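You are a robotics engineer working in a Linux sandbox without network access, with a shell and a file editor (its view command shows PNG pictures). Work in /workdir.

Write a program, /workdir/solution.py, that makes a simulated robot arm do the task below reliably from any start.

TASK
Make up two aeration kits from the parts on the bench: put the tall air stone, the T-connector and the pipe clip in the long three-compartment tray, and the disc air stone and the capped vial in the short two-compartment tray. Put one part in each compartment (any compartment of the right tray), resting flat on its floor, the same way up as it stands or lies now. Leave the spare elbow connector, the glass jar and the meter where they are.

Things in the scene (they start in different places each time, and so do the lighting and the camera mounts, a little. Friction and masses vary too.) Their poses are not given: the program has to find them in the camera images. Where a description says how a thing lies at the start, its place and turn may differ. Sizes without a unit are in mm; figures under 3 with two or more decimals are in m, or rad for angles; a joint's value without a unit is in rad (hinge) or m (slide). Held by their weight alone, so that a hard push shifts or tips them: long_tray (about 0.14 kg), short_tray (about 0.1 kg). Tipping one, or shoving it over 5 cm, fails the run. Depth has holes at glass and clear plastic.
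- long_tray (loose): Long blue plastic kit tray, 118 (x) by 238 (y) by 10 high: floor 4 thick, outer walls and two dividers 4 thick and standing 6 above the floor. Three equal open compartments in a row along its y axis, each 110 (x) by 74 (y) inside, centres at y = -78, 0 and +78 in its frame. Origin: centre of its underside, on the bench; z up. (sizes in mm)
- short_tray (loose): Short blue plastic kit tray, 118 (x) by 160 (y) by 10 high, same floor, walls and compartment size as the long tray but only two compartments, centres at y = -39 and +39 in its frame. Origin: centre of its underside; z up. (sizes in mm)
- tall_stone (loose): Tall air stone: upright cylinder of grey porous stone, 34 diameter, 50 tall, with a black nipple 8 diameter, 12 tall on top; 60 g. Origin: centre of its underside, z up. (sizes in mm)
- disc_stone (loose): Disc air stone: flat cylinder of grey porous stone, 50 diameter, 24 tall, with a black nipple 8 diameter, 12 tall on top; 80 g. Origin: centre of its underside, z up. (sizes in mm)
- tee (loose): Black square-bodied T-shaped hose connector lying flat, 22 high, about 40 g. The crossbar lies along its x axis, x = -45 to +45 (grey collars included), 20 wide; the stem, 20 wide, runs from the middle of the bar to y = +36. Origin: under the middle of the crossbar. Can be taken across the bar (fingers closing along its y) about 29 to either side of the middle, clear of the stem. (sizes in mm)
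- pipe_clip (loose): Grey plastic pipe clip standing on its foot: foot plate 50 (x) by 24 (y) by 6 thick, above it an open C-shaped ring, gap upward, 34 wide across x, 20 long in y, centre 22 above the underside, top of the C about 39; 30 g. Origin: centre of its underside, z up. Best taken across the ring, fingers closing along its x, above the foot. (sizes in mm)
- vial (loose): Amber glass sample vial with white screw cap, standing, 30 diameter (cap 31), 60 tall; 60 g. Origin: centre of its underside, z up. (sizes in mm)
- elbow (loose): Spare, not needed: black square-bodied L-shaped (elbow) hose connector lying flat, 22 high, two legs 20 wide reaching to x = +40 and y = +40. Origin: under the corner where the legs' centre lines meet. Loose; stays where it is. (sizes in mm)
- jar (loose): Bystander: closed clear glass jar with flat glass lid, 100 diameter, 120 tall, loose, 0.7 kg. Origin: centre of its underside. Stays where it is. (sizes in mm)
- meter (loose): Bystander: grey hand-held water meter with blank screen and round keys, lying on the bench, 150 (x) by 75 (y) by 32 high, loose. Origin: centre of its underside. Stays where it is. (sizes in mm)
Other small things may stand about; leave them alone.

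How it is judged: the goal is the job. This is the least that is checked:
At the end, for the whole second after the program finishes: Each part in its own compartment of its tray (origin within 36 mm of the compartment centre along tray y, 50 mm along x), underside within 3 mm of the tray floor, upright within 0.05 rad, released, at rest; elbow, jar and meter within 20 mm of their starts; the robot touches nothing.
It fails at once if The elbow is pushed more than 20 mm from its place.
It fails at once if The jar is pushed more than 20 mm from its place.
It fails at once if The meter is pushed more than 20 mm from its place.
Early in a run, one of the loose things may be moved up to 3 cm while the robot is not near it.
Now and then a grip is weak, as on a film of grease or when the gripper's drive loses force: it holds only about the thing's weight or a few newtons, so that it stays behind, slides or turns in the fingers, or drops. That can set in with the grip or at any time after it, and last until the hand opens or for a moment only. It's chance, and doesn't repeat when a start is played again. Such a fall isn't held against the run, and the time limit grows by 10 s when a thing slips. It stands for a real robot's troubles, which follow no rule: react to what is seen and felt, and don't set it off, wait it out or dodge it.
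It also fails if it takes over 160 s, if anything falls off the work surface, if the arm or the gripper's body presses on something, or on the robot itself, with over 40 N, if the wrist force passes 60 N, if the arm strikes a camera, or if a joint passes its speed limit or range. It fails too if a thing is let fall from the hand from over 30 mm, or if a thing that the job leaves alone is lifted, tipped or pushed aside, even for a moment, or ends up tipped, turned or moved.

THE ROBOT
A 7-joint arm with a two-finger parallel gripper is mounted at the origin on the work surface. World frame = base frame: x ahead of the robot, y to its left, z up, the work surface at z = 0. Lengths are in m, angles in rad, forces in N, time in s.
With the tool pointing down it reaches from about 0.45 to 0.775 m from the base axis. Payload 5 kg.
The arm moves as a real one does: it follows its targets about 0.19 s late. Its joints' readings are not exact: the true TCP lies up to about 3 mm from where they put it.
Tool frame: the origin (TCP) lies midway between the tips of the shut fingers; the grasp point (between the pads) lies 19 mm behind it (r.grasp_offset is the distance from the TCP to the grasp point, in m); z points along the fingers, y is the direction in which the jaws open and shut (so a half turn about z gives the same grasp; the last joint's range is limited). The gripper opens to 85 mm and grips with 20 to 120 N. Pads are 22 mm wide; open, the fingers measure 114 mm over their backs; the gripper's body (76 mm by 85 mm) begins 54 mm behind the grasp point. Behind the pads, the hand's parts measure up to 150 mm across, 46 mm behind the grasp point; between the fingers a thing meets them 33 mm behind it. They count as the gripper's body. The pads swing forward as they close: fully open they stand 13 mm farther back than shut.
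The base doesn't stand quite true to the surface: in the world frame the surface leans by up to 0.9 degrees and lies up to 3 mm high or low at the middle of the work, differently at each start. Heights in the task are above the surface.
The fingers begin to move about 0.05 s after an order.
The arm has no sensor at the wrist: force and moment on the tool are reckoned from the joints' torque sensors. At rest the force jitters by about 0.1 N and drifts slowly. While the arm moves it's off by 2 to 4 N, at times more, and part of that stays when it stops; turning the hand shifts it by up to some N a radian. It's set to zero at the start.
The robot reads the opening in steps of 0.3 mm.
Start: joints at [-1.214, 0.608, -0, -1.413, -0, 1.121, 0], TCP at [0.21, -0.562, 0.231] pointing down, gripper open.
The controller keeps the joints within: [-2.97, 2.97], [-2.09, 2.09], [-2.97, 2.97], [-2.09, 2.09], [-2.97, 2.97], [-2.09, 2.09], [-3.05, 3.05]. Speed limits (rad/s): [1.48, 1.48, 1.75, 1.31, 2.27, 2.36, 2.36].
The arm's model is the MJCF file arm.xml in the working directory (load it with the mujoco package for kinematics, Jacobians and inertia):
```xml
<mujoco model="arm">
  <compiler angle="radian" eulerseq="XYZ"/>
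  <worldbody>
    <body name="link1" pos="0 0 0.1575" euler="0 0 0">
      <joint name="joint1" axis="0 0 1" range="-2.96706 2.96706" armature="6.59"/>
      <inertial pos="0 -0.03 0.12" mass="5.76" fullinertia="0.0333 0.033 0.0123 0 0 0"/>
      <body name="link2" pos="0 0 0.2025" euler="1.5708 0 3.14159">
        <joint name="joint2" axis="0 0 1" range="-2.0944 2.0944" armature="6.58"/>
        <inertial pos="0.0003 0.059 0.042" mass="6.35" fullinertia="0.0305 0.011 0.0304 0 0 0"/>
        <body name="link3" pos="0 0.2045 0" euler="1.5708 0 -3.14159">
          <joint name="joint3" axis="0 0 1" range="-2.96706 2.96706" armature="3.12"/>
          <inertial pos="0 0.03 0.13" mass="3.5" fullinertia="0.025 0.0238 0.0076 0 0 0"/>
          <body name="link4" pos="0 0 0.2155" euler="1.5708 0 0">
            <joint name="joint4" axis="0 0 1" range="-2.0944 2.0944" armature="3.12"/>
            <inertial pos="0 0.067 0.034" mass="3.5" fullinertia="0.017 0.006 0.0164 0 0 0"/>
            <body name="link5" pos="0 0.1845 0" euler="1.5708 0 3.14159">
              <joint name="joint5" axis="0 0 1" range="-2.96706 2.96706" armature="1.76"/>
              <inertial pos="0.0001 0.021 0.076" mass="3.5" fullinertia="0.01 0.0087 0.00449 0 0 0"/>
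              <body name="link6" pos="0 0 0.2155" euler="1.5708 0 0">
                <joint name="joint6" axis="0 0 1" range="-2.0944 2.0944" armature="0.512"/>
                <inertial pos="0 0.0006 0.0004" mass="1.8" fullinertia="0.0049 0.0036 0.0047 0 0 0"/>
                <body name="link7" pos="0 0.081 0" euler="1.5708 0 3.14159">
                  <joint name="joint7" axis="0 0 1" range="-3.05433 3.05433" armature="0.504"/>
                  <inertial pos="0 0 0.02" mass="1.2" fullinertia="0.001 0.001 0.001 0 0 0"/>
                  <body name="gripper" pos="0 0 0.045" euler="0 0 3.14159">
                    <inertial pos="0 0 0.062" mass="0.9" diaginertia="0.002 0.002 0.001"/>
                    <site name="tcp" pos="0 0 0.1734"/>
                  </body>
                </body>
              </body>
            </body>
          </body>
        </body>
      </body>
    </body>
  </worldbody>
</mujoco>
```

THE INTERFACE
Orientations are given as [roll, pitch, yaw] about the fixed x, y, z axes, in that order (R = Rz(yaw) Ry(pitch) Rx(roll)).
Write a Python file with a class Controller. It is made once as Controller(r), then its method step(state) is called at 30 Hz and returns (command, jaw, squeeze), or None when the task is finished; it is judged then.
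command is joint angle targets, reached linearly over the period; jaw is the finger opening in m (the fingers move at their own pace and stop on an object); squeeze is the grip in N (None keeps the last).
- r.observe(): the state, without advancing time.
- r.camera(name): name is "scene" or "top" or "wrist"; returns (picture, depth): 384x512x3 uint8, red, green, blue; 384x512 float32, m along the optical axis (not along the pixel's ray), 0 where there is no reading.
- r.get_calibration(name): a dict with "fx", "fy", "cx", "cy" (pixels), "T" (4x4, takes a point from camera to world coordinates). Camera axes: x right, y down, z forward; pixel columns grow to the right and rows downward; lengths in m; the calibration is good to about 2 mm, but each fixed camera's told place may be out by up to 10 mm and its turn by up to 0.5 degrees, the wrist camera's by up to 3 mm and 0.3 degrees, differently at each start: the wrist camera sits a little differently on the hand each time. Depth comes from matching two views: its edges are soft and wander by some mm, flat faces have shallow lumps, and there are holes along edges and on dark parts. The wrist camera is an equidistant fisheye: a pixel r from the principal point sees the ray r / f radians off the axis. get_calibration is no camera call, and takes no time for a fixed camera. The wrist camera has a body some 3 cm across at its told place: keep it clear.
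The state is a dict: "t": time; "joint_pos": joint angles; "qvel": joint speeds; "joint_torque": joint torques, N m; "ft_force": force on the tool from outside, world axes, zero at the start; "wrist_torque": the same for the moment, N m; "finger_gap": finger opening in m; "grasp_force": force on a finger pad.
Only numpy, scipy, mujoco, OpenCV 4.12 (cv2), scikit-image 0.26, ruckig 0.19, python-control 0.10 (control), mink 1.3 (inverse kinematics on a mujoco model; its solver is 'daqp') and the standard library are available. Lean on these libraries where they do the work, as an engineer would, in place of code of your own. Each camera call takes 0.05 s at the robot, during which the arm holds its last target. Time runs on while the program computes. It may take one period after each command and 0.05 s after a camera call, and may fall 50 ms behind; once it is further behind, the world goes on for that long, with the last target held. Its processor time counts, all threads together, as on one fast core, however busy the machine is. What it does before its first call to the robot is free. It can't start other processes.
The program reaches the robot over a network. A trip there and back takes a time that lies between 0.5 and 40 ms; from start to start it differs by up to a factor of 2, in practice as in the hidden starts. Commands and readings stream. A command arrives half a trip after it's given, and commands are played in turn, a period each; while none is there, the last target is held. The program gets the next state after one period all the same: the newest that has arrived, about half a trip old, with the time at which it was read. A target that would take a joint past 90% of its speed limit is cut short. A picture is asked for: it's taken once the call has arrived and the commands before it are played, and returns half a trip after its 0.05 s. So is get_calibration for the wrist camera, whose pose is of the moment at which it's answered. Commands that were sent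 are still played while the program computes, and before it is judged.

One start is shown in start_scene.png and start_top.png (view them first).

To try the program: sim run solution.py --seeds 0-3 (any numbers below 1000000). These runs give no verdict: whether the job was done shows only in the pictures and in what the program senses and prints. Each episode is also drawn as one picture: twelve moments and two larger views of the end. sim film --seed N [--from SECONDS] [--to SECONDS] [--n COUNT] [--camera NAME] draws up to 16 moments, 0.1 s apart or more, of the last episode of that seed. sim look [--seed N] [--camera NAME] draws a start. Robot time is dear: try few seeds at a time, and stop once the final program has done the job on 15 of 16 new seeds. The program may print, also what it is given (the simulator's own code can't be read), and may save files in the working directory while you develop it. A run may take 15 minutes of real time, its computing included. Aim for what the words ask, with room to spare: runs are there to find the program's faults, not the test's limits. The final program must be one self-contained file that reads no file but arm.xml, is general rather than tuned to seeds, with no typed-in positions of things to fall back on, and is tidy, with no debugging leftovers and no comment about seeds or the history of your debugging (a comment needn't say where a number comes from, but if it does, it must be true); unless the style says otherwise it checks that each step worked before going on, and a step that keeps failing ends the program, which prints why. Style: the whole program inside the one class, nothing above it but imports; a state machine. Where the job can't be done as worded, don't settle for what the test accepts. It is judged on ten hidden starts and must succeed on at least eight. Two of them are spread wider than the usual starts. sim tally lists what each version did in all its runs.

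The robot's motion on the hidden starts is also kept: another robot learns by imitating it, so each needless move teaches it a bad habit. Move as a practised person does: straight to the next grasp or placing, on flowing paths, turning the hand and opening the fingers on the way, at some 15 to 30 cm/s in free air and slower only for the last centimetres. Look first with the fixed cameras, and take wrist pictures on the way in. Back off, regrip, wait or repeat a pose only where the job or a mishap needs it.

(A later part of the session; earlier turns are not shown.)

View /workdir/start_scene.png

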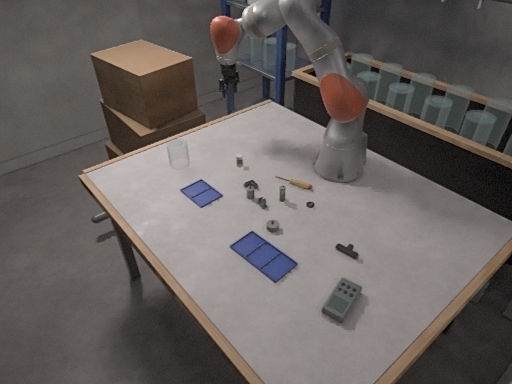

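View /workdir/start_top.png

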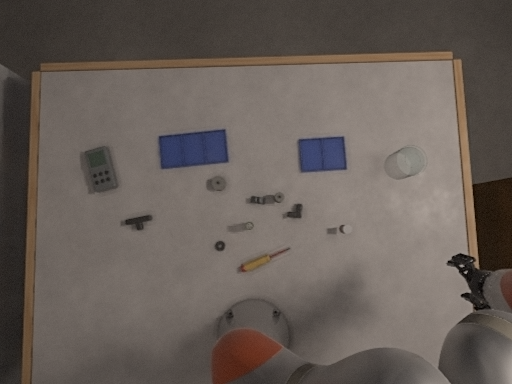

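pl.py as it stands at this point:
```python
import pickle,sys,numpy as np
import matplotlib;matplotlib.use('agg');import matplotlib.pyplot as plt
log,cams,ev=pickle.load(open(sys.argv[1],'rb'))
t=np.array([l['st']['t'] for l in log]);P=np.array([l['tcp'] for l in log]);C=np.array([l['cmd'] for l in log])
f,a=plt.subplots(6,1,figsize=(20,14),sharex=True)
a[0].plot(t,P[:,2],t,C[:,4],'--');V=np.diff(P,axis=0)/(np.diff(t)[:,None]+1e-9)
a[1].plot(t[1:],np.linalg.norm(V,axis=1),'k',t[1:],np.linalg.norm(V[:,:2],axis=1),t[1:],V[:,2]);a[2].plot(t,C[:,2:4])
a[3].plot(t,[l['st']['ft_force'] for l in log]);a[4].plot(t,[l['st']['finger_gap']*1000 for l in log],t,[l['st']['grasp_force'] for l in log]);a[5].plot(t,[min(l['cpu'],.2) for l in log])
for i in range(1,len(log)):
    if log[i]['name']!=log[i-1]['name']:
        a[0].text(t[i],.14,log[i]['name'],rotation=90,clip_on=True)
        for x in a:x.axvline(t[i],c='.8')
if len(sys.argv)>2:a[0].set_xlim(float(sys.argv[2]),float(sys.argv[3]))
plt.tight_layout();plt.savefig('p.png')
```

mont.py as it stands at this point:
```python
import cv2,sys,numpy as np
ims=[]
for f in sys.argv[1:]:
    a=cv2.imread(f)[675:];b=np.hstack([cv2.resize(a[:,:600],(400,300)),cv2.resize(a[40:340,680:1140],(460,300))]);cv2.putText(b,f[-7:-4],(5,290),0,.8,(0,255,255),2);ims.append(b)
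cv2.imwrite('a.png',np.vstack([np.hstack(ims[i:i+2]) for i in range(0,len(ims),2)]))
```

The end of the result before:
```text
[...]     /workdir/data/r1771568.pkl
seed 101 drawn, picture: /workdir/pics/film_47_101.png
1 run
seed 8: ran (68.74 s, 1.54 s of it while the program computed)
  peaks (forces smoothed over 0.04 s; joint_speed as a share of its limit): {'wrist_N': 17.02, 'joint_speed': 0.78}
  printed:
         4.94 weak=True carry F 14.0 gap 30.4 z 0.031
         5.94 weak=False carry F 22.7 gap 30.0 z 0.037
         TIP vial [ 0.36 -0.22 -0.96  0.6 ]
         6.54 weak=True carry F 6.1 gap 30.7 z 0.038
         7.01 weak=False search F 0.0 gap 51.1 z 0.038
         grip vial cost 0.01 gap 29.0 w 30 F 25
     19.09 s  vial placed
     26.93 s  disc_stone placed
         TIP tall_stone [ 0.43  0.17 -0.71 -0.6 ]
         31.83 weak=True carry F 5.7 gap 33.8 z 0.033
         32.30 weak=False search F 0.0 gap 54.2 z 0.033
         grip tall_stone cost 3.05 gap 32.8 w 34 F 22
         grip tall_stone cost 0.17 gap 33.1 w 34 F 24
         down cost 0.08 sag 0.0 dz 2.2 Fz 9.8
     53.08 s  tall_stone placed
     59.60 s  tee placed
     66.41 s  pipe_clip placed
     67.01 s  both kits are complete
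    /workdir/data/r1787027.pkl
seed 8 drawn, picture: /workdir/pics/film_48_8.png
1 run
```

```bash
cd /workdir; python pl.py data/r1771568.pkl; python -m pyflakes solution.py; awk 'length>120' solution.py; sim run solution.py --seeds 200-207 | grep -v 'placed$\|printed'
```

View /workdir/p.png

```text
seed 200: ran (40.83 s, 0.35 s of it while the program computed)
  peaks (forces smoothed over 0.04 s; joint_speed as a share of its limit): {'wrist_N': 16.54, 'joint_speed': 0.76}
     39.23 s  both kits are complete
seed 201: ran (38.41 s, 0.3 s of it while the program computed)
  peaks (forces smoothed over 0.04 s; joint_speed as a share of its limit): {'wrist_N': 18.95, 'joint_speed': 0.63}
      4.12 s  the grip on tee is weak
     36.77 s  both kits are complete
seed 202: ran (37.54 s, 0.34 s of it while the program computed)
  peaks (forces smoothed over 0.04 s; joint_speed as a share of its limit): {'wrist_N': 14.5, 'joint_speed': 0.72}
     35.92 s  both kits are complete
seed 203: ran (42.31 s, 0.39 s of it while the program computed)
  peaks (forces smoothed over 0.04 s; joint_speed as a share of its limit): {'wrist_N': 12.94, 'joint_speed': 0.65}
     40.62 s  both kits are complete
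seed 204: ran (41.3 s, 0.37 s of it while the program computed)
  peaks (forces smoothed over 0.04 s; joint_speed as a share of its limit): {'wrist_N': 18.44, 'joint_speed': 0.71}
     27.15 s  the grip on tall_stone is weak
     39.66 s  both kits are complete
seed 205: ran (36.79 s, 0.61 s of it while the program computed)
  peaks (forces smoothed over 0.04 s; joint_speed as a share of its limit): {'wrist_N': 15.52, 'joint_speed': 0.71}
     35.18 s  both kits are complete
seed 206: ran (40.08 s, 0.63 s of it while the program computed)
  peaks (forces smoothed over 0.04 s; joint_speed as a share of its limit): {'wrist_N': 35.4, 'joint_speed': 0.64}
      8.30 s  pipe_clip is not standing where it was put
     38.42 s  both kits are complete
seed 207: ran (38.71 s, 0.3 s of it while the program computed)
  peaks (forces smoothed over 0.04 s; joint_speed as a share of its limit): {'wrist_N': 10.8, 'joint_speed': 0.74}
     37.05 s  both kits are complete
seed 200 drawn, picture: /workdir/pics/film_56_200.png
seed 201 drawn, picture: /workdir/pics/film_56_201.png
seed 202 drawn, picture: /workdir/pics/film_56_202.png
seed 203 drawn, picture: /workdir/pics/film_56_203.png
seed 204 drawn, picture: /workdir/pics/film_56_204.png
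seed 205 drawn, picture: /workdir/pics/film_56_205.png
seed 206 drawn, picture: /workdir/pics/film_56_206.png
seed 207 drawn, picture: /workdir/pics/film_56_207.png
8 run
```

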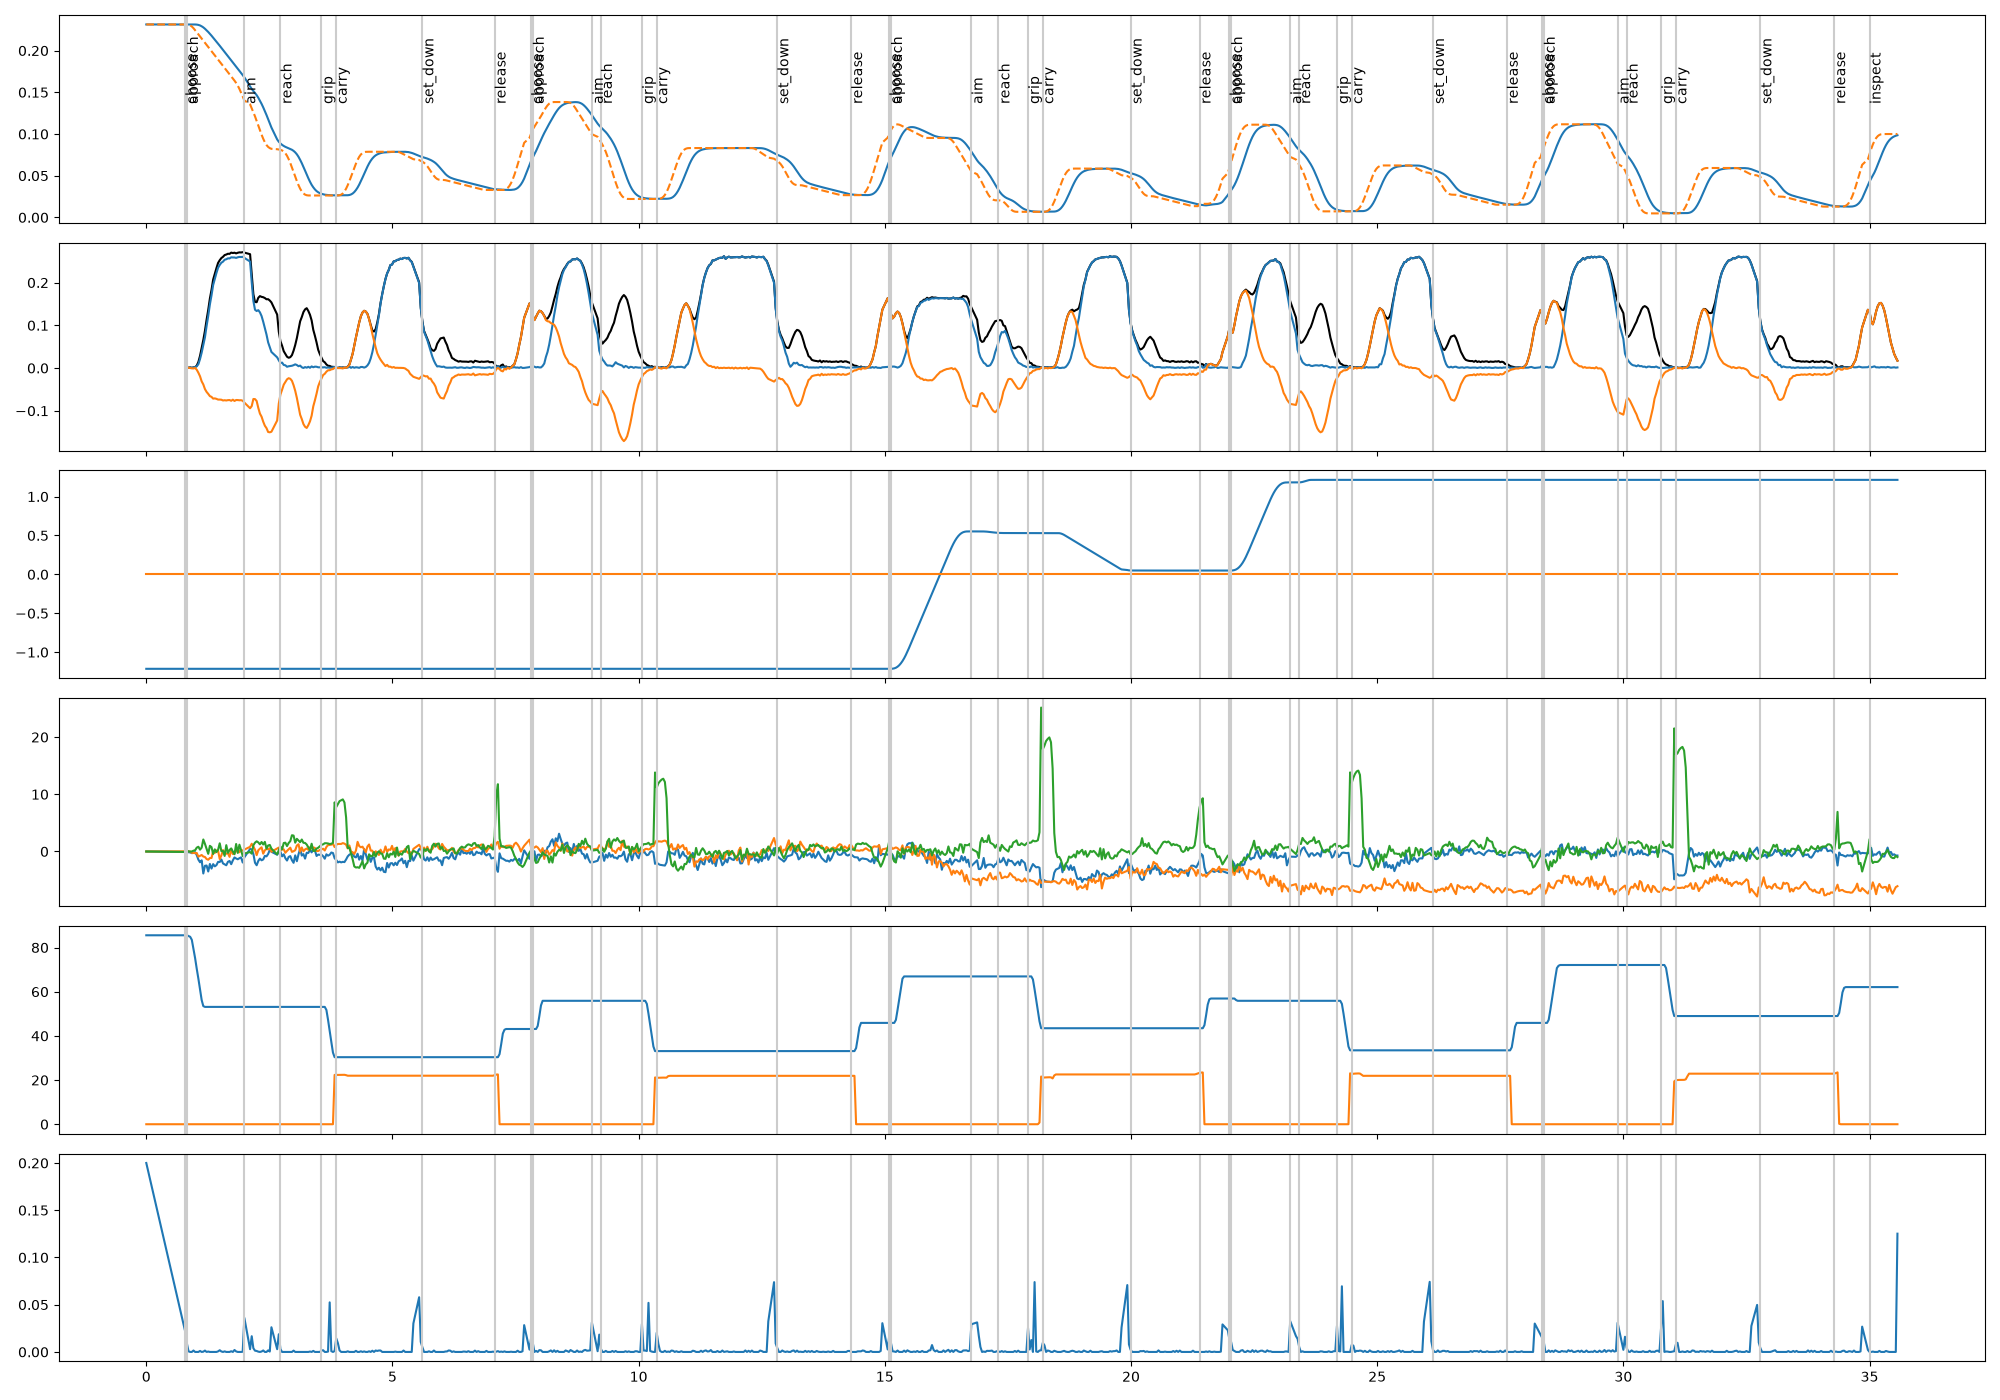

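```bash
cd /workdir; sim film --seed 206 --from 4 --to 10 --n 16 --camera wrist; sim run solution.py --seeds 208-215 | grep -v 'placed$\|printed'
```

View /workdir/pics/part_5_206.png

```text
picture: /workdir/pics/part_5_206.png
seed 208: ran (37.82 s, 0.39 s of it while the program computed)
  peaks (forces smoothed over 0.04 s; joint_speed as a share of its limit): {'wrist_N': 25.9, 'joint_speed': 0.76}
     36.17 s  both kits are complete
seed 209: ran (39.23 s, 0.4 s of it while the program computed)
  peaks (forces smoothed over 0.04 s; joint_speed as a share of its limit): {'wrist_N': 24.36, 'joint_speed': 0.67}
     37.56 s  both kits are complete
seed 210: ran (38.02 s, 0.48 s of it while the program computed)
  peaks (forces smoothed over 0.04 s; joint_speed as a share of its limit): {'wrist_N': 17.19, 'joint_speed': 0.72}
     36.40 s  both kits are complete
seed 211: ran (38.19 s, 0.31 s of it while the program computed)
  peaks (forces smoothed over 0.04 s; joint_speed as a share of its limit): {'wrist_N': 17.33, 'joint_speed': 0.74}
      4.32 s  the grip on tee is weak
     36.53 s  both kits are complete
seed 212: ran (37.07 s, 0.38 s of it while the program computed)
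  peaks (forces smoothed over 0.04 s; joint_speed as a share of its limit): {'wrist_N': 14.97, 'joint_speed': 0.67}
     35.46 s  both kits are complete
seed 213: ran (37.78 s, 0.35 s of it while the program computed)
  peaks (forces smoothed over 0.04 s; joint_speed as a share of its limit): {'wrist_N': 16.76, 'joint_speed': 0.76}
     36.10 s  both kits are complete
seed 214: ran (38.36 s, 0.33 s of it while the program computed)
  peaks (forces smoothed over 0.04 s; joint_speed as a share of its limit): {'wrist_N': 16.71, 'joint_speed': 0.76}
     36.73 s  both kits are complete
seed 215: ran (36.35 s, 0.27 s of it while the program computed)
  peaks (forces smoothed over 0.04 s; joint_speed as a share of its limit): {'wrist_N': 16.06, 'joint_speed': 0.71}
     34.68 s  both kits are complete
seed 208 drawn, picture: /workdir/pics/film_64_208.png
seed 209 drawn, picture: /workdir/pics/film_64_209.png
seed 210 drawn, picture: /workdir/pics/film_64_210.png
seed 211 drawn, picture: /workdir/pics/film_64_211.png
seed 212 drawn, picture: /workdir/pics/film_64_212.png
seed 213 drawn, picture: /workdir/pics/film_64_213.png
seed 214 drawn, picture: /workdir/pics/film_64_214.png
seed 215 drawn, picture: /workdir/pics/film_64_215.png
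8 run
```

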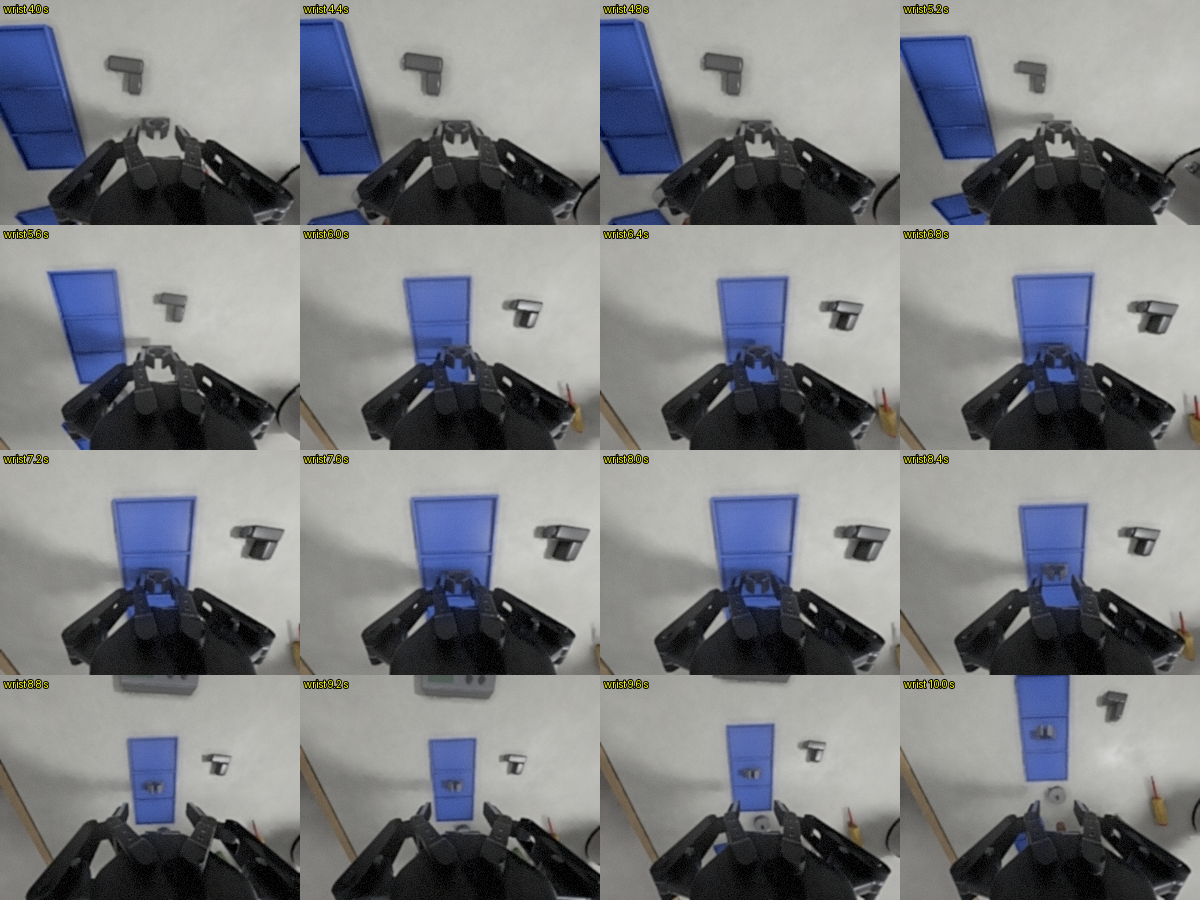

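```bash
cd /workdir; python mont.py pics/film_56_20?.png; mv a.png b.png; python mont.py pics/film_64_2*.png; sim tally | tail -25; grep -n -i 'seed\|debug' solution.py; wc -l solution.py
```

View /workdir/b.png

View /workdir/a.png

```text
versions 1-3: 12 runs
version 4, dbg.py: 4 runs, on seeds 0-3; peak wrist force 91 N, highest fall 0 mm, largest shift of a thing to be left alone 0 mm
version 5, dbg.py: 4 runs, on seeds 0,2,4-5; peak wrist force 56 N, highest fall 0 mm, largest shift of a thing to be left alone 0 mm
version 6, dbgtip.py: 2 runs, on seeds 3,6; peak wrist force 64 N, highest fall 2 mm, largest shift of a thing to be left alone 0 mm
version 7, dbg.py: 8 runs, on seeds 6-13; peak wrist force 27 N, highest fall 2 mm, largest shift of a thing to be left alone 0 mm
version 8, dbgwall.py: 2 runs, on seeds 14-15; peak wrist force 14 N, highest fall 7 mm, largest shift of a thing to be left alone 0 mm
version 9, dbgwall.py: 3 runs, on seeds 14-16; peak wrist force 19 N, highest fall 12 mm, largest shift of a thing to be left alone 0 mm
version 10, dbgwall.py: 2 runs, on seeds 15,17; peak wrist force 22 N, highest fall 1 mm, largest shift of a thing to be left alone 0 mm
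version 11, solution.py: 8 runs, on seeds 100-107; peak wrist force 25 N, highest fall 0 mm, largest shift of a thing to be left alone 0 mm
version 12, dbg.py: 1 runs, on seeds 101; peak wrist force 23 N, highest fall 0 mm, largest shift of a thing to be left alone 0 mm
version 13, dbg.py: 1 runs, on seeds 101; peak wrist force 18 N, highest fall 0 mm, largest shift of a thing to be left alone 0 mm
version 14, dbgtip.py: 1 runs, on seeds 8; peak wrist force 17 N, highest fall 3 mm, largest shift of a thing to be left alone 0 mm
version 15, solution.py as it stands: 16 runs, on seeds 200-215; peak wrist force 35 N, highest fall 2 mm, largest shift of a thing to be left alone 0 mm
1219 solution.py
```

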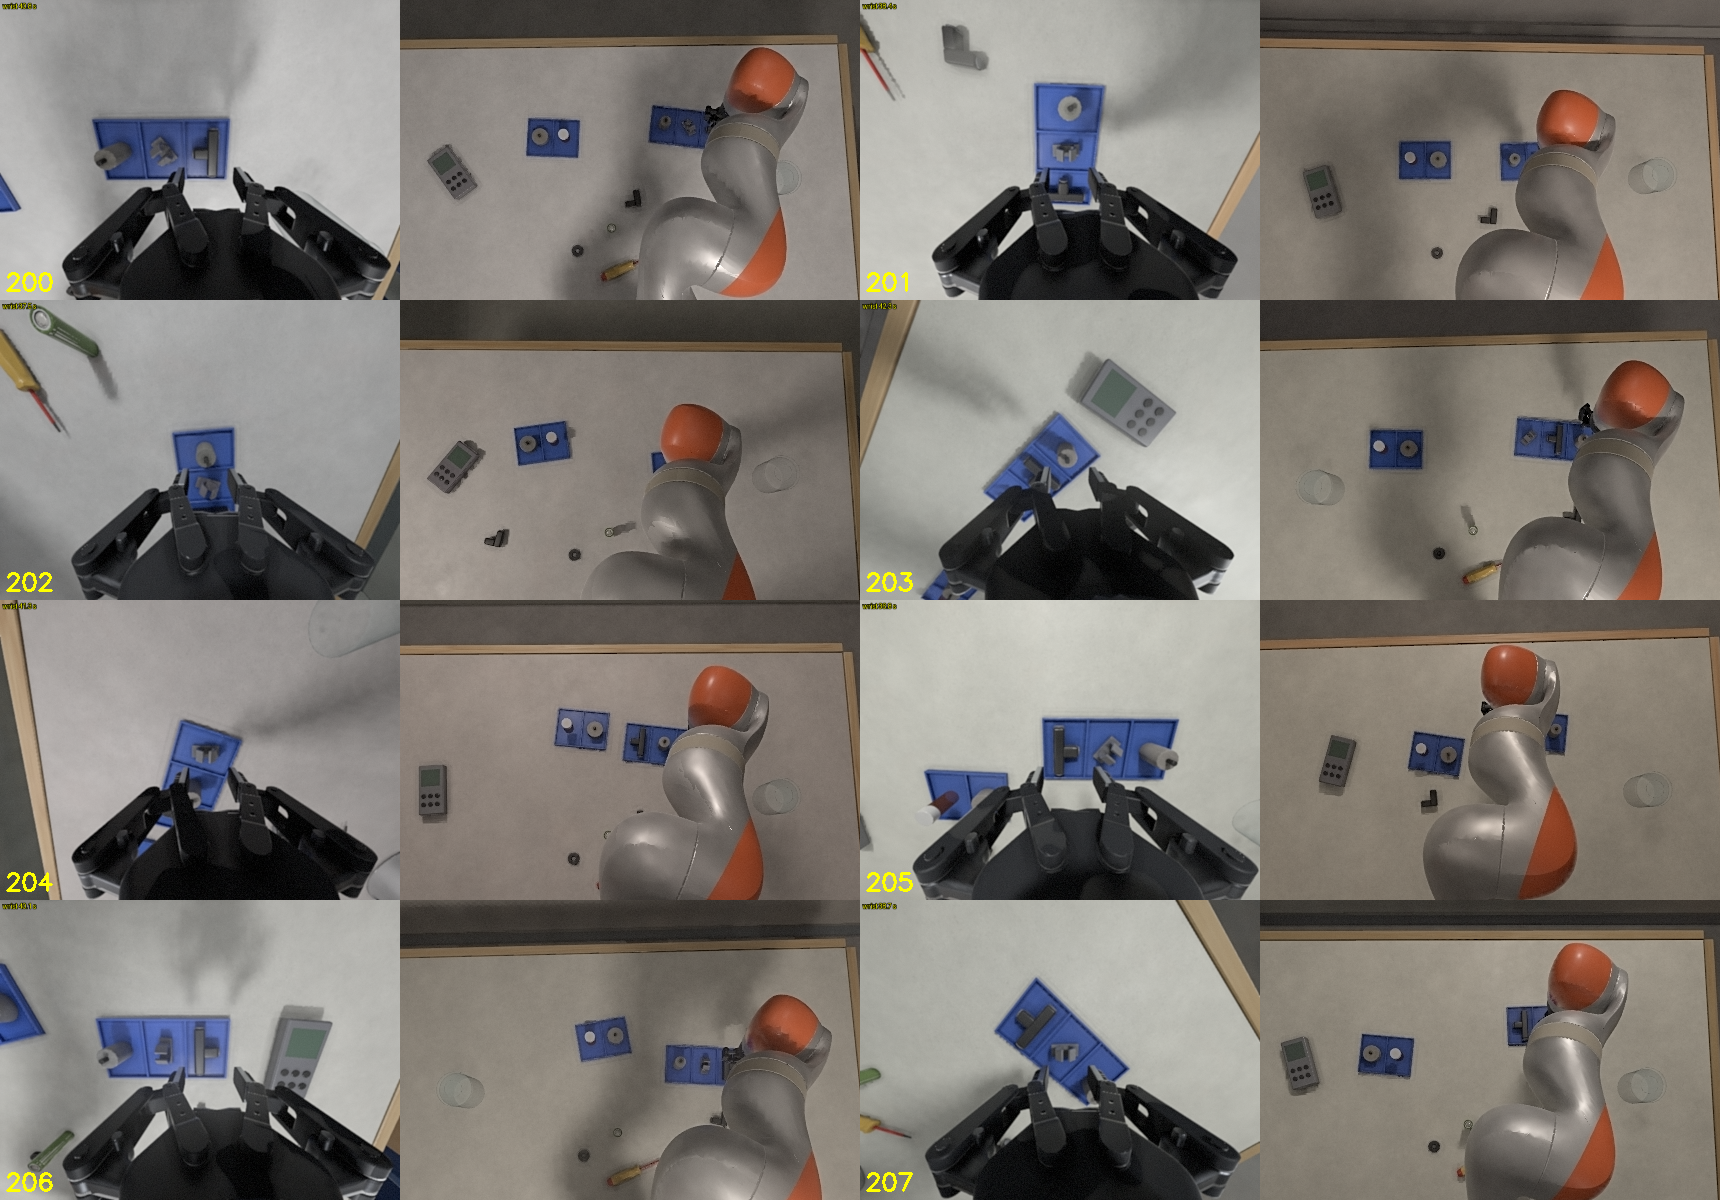

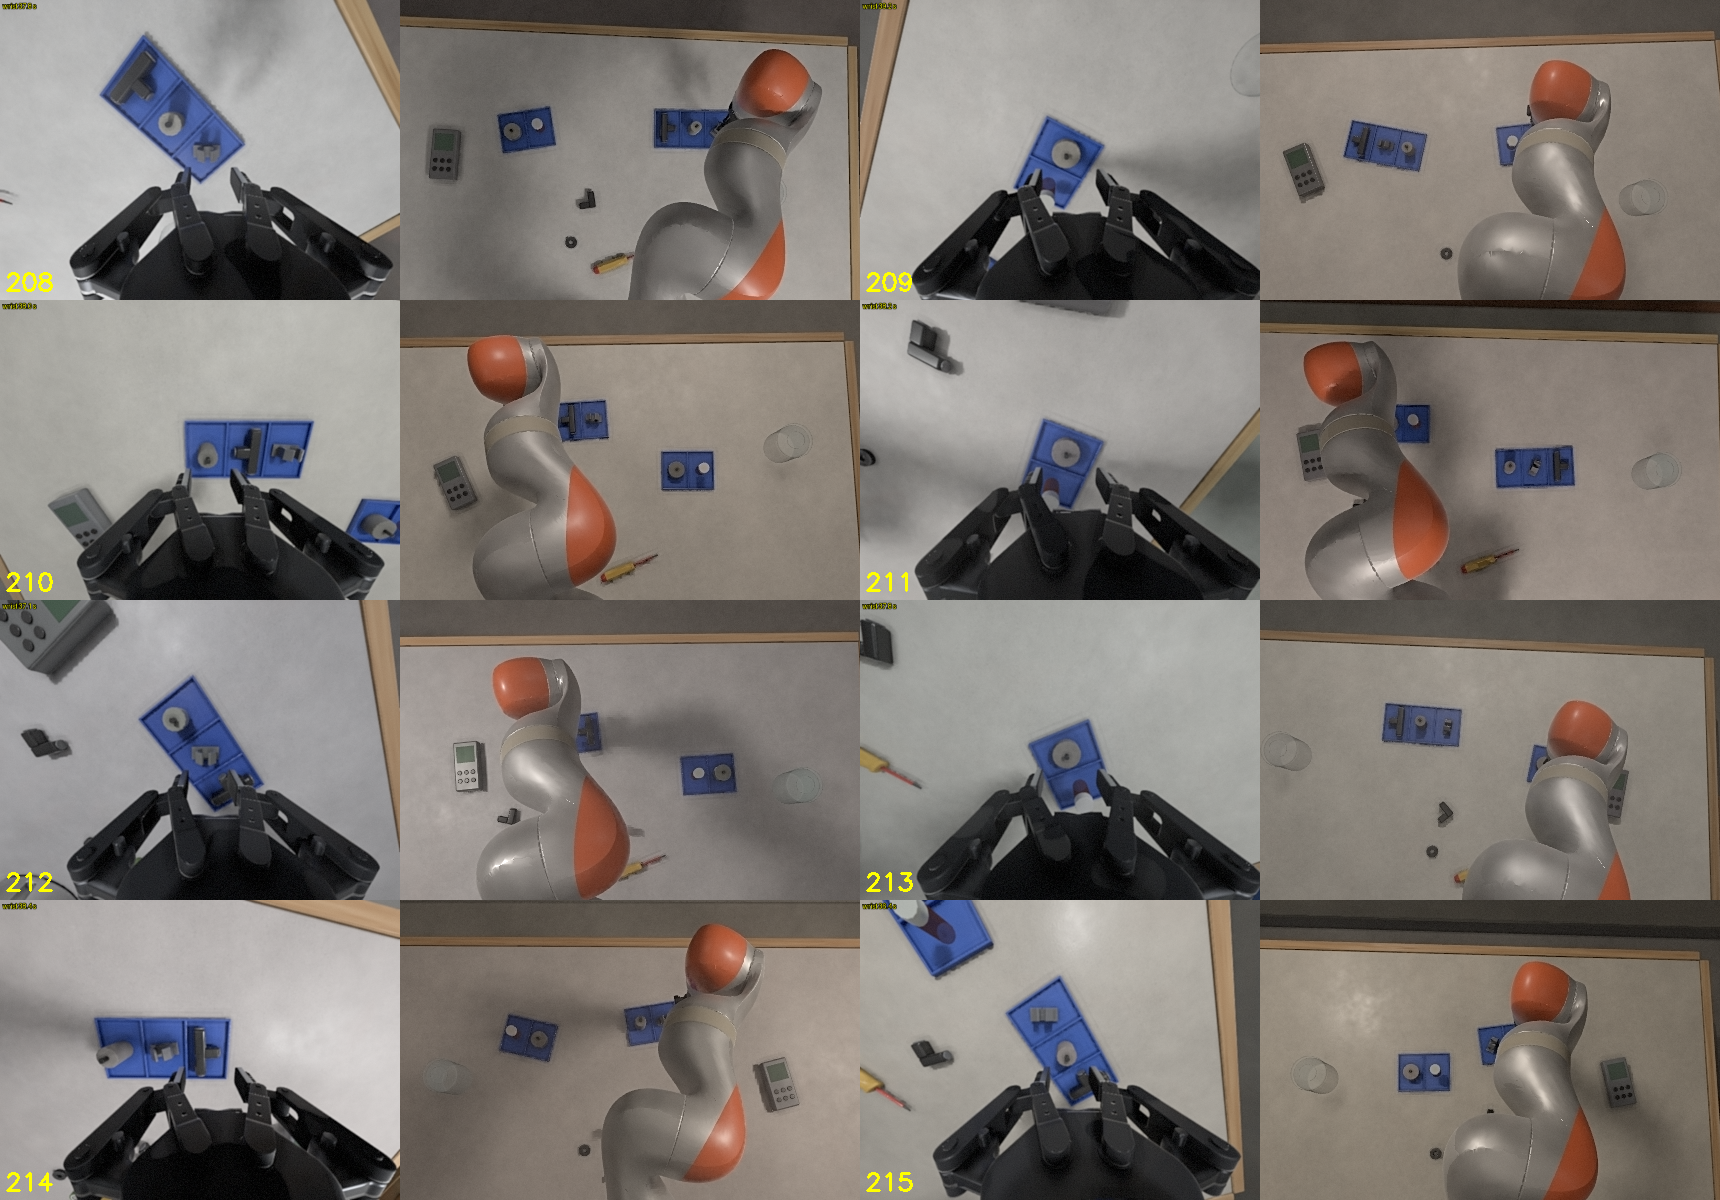

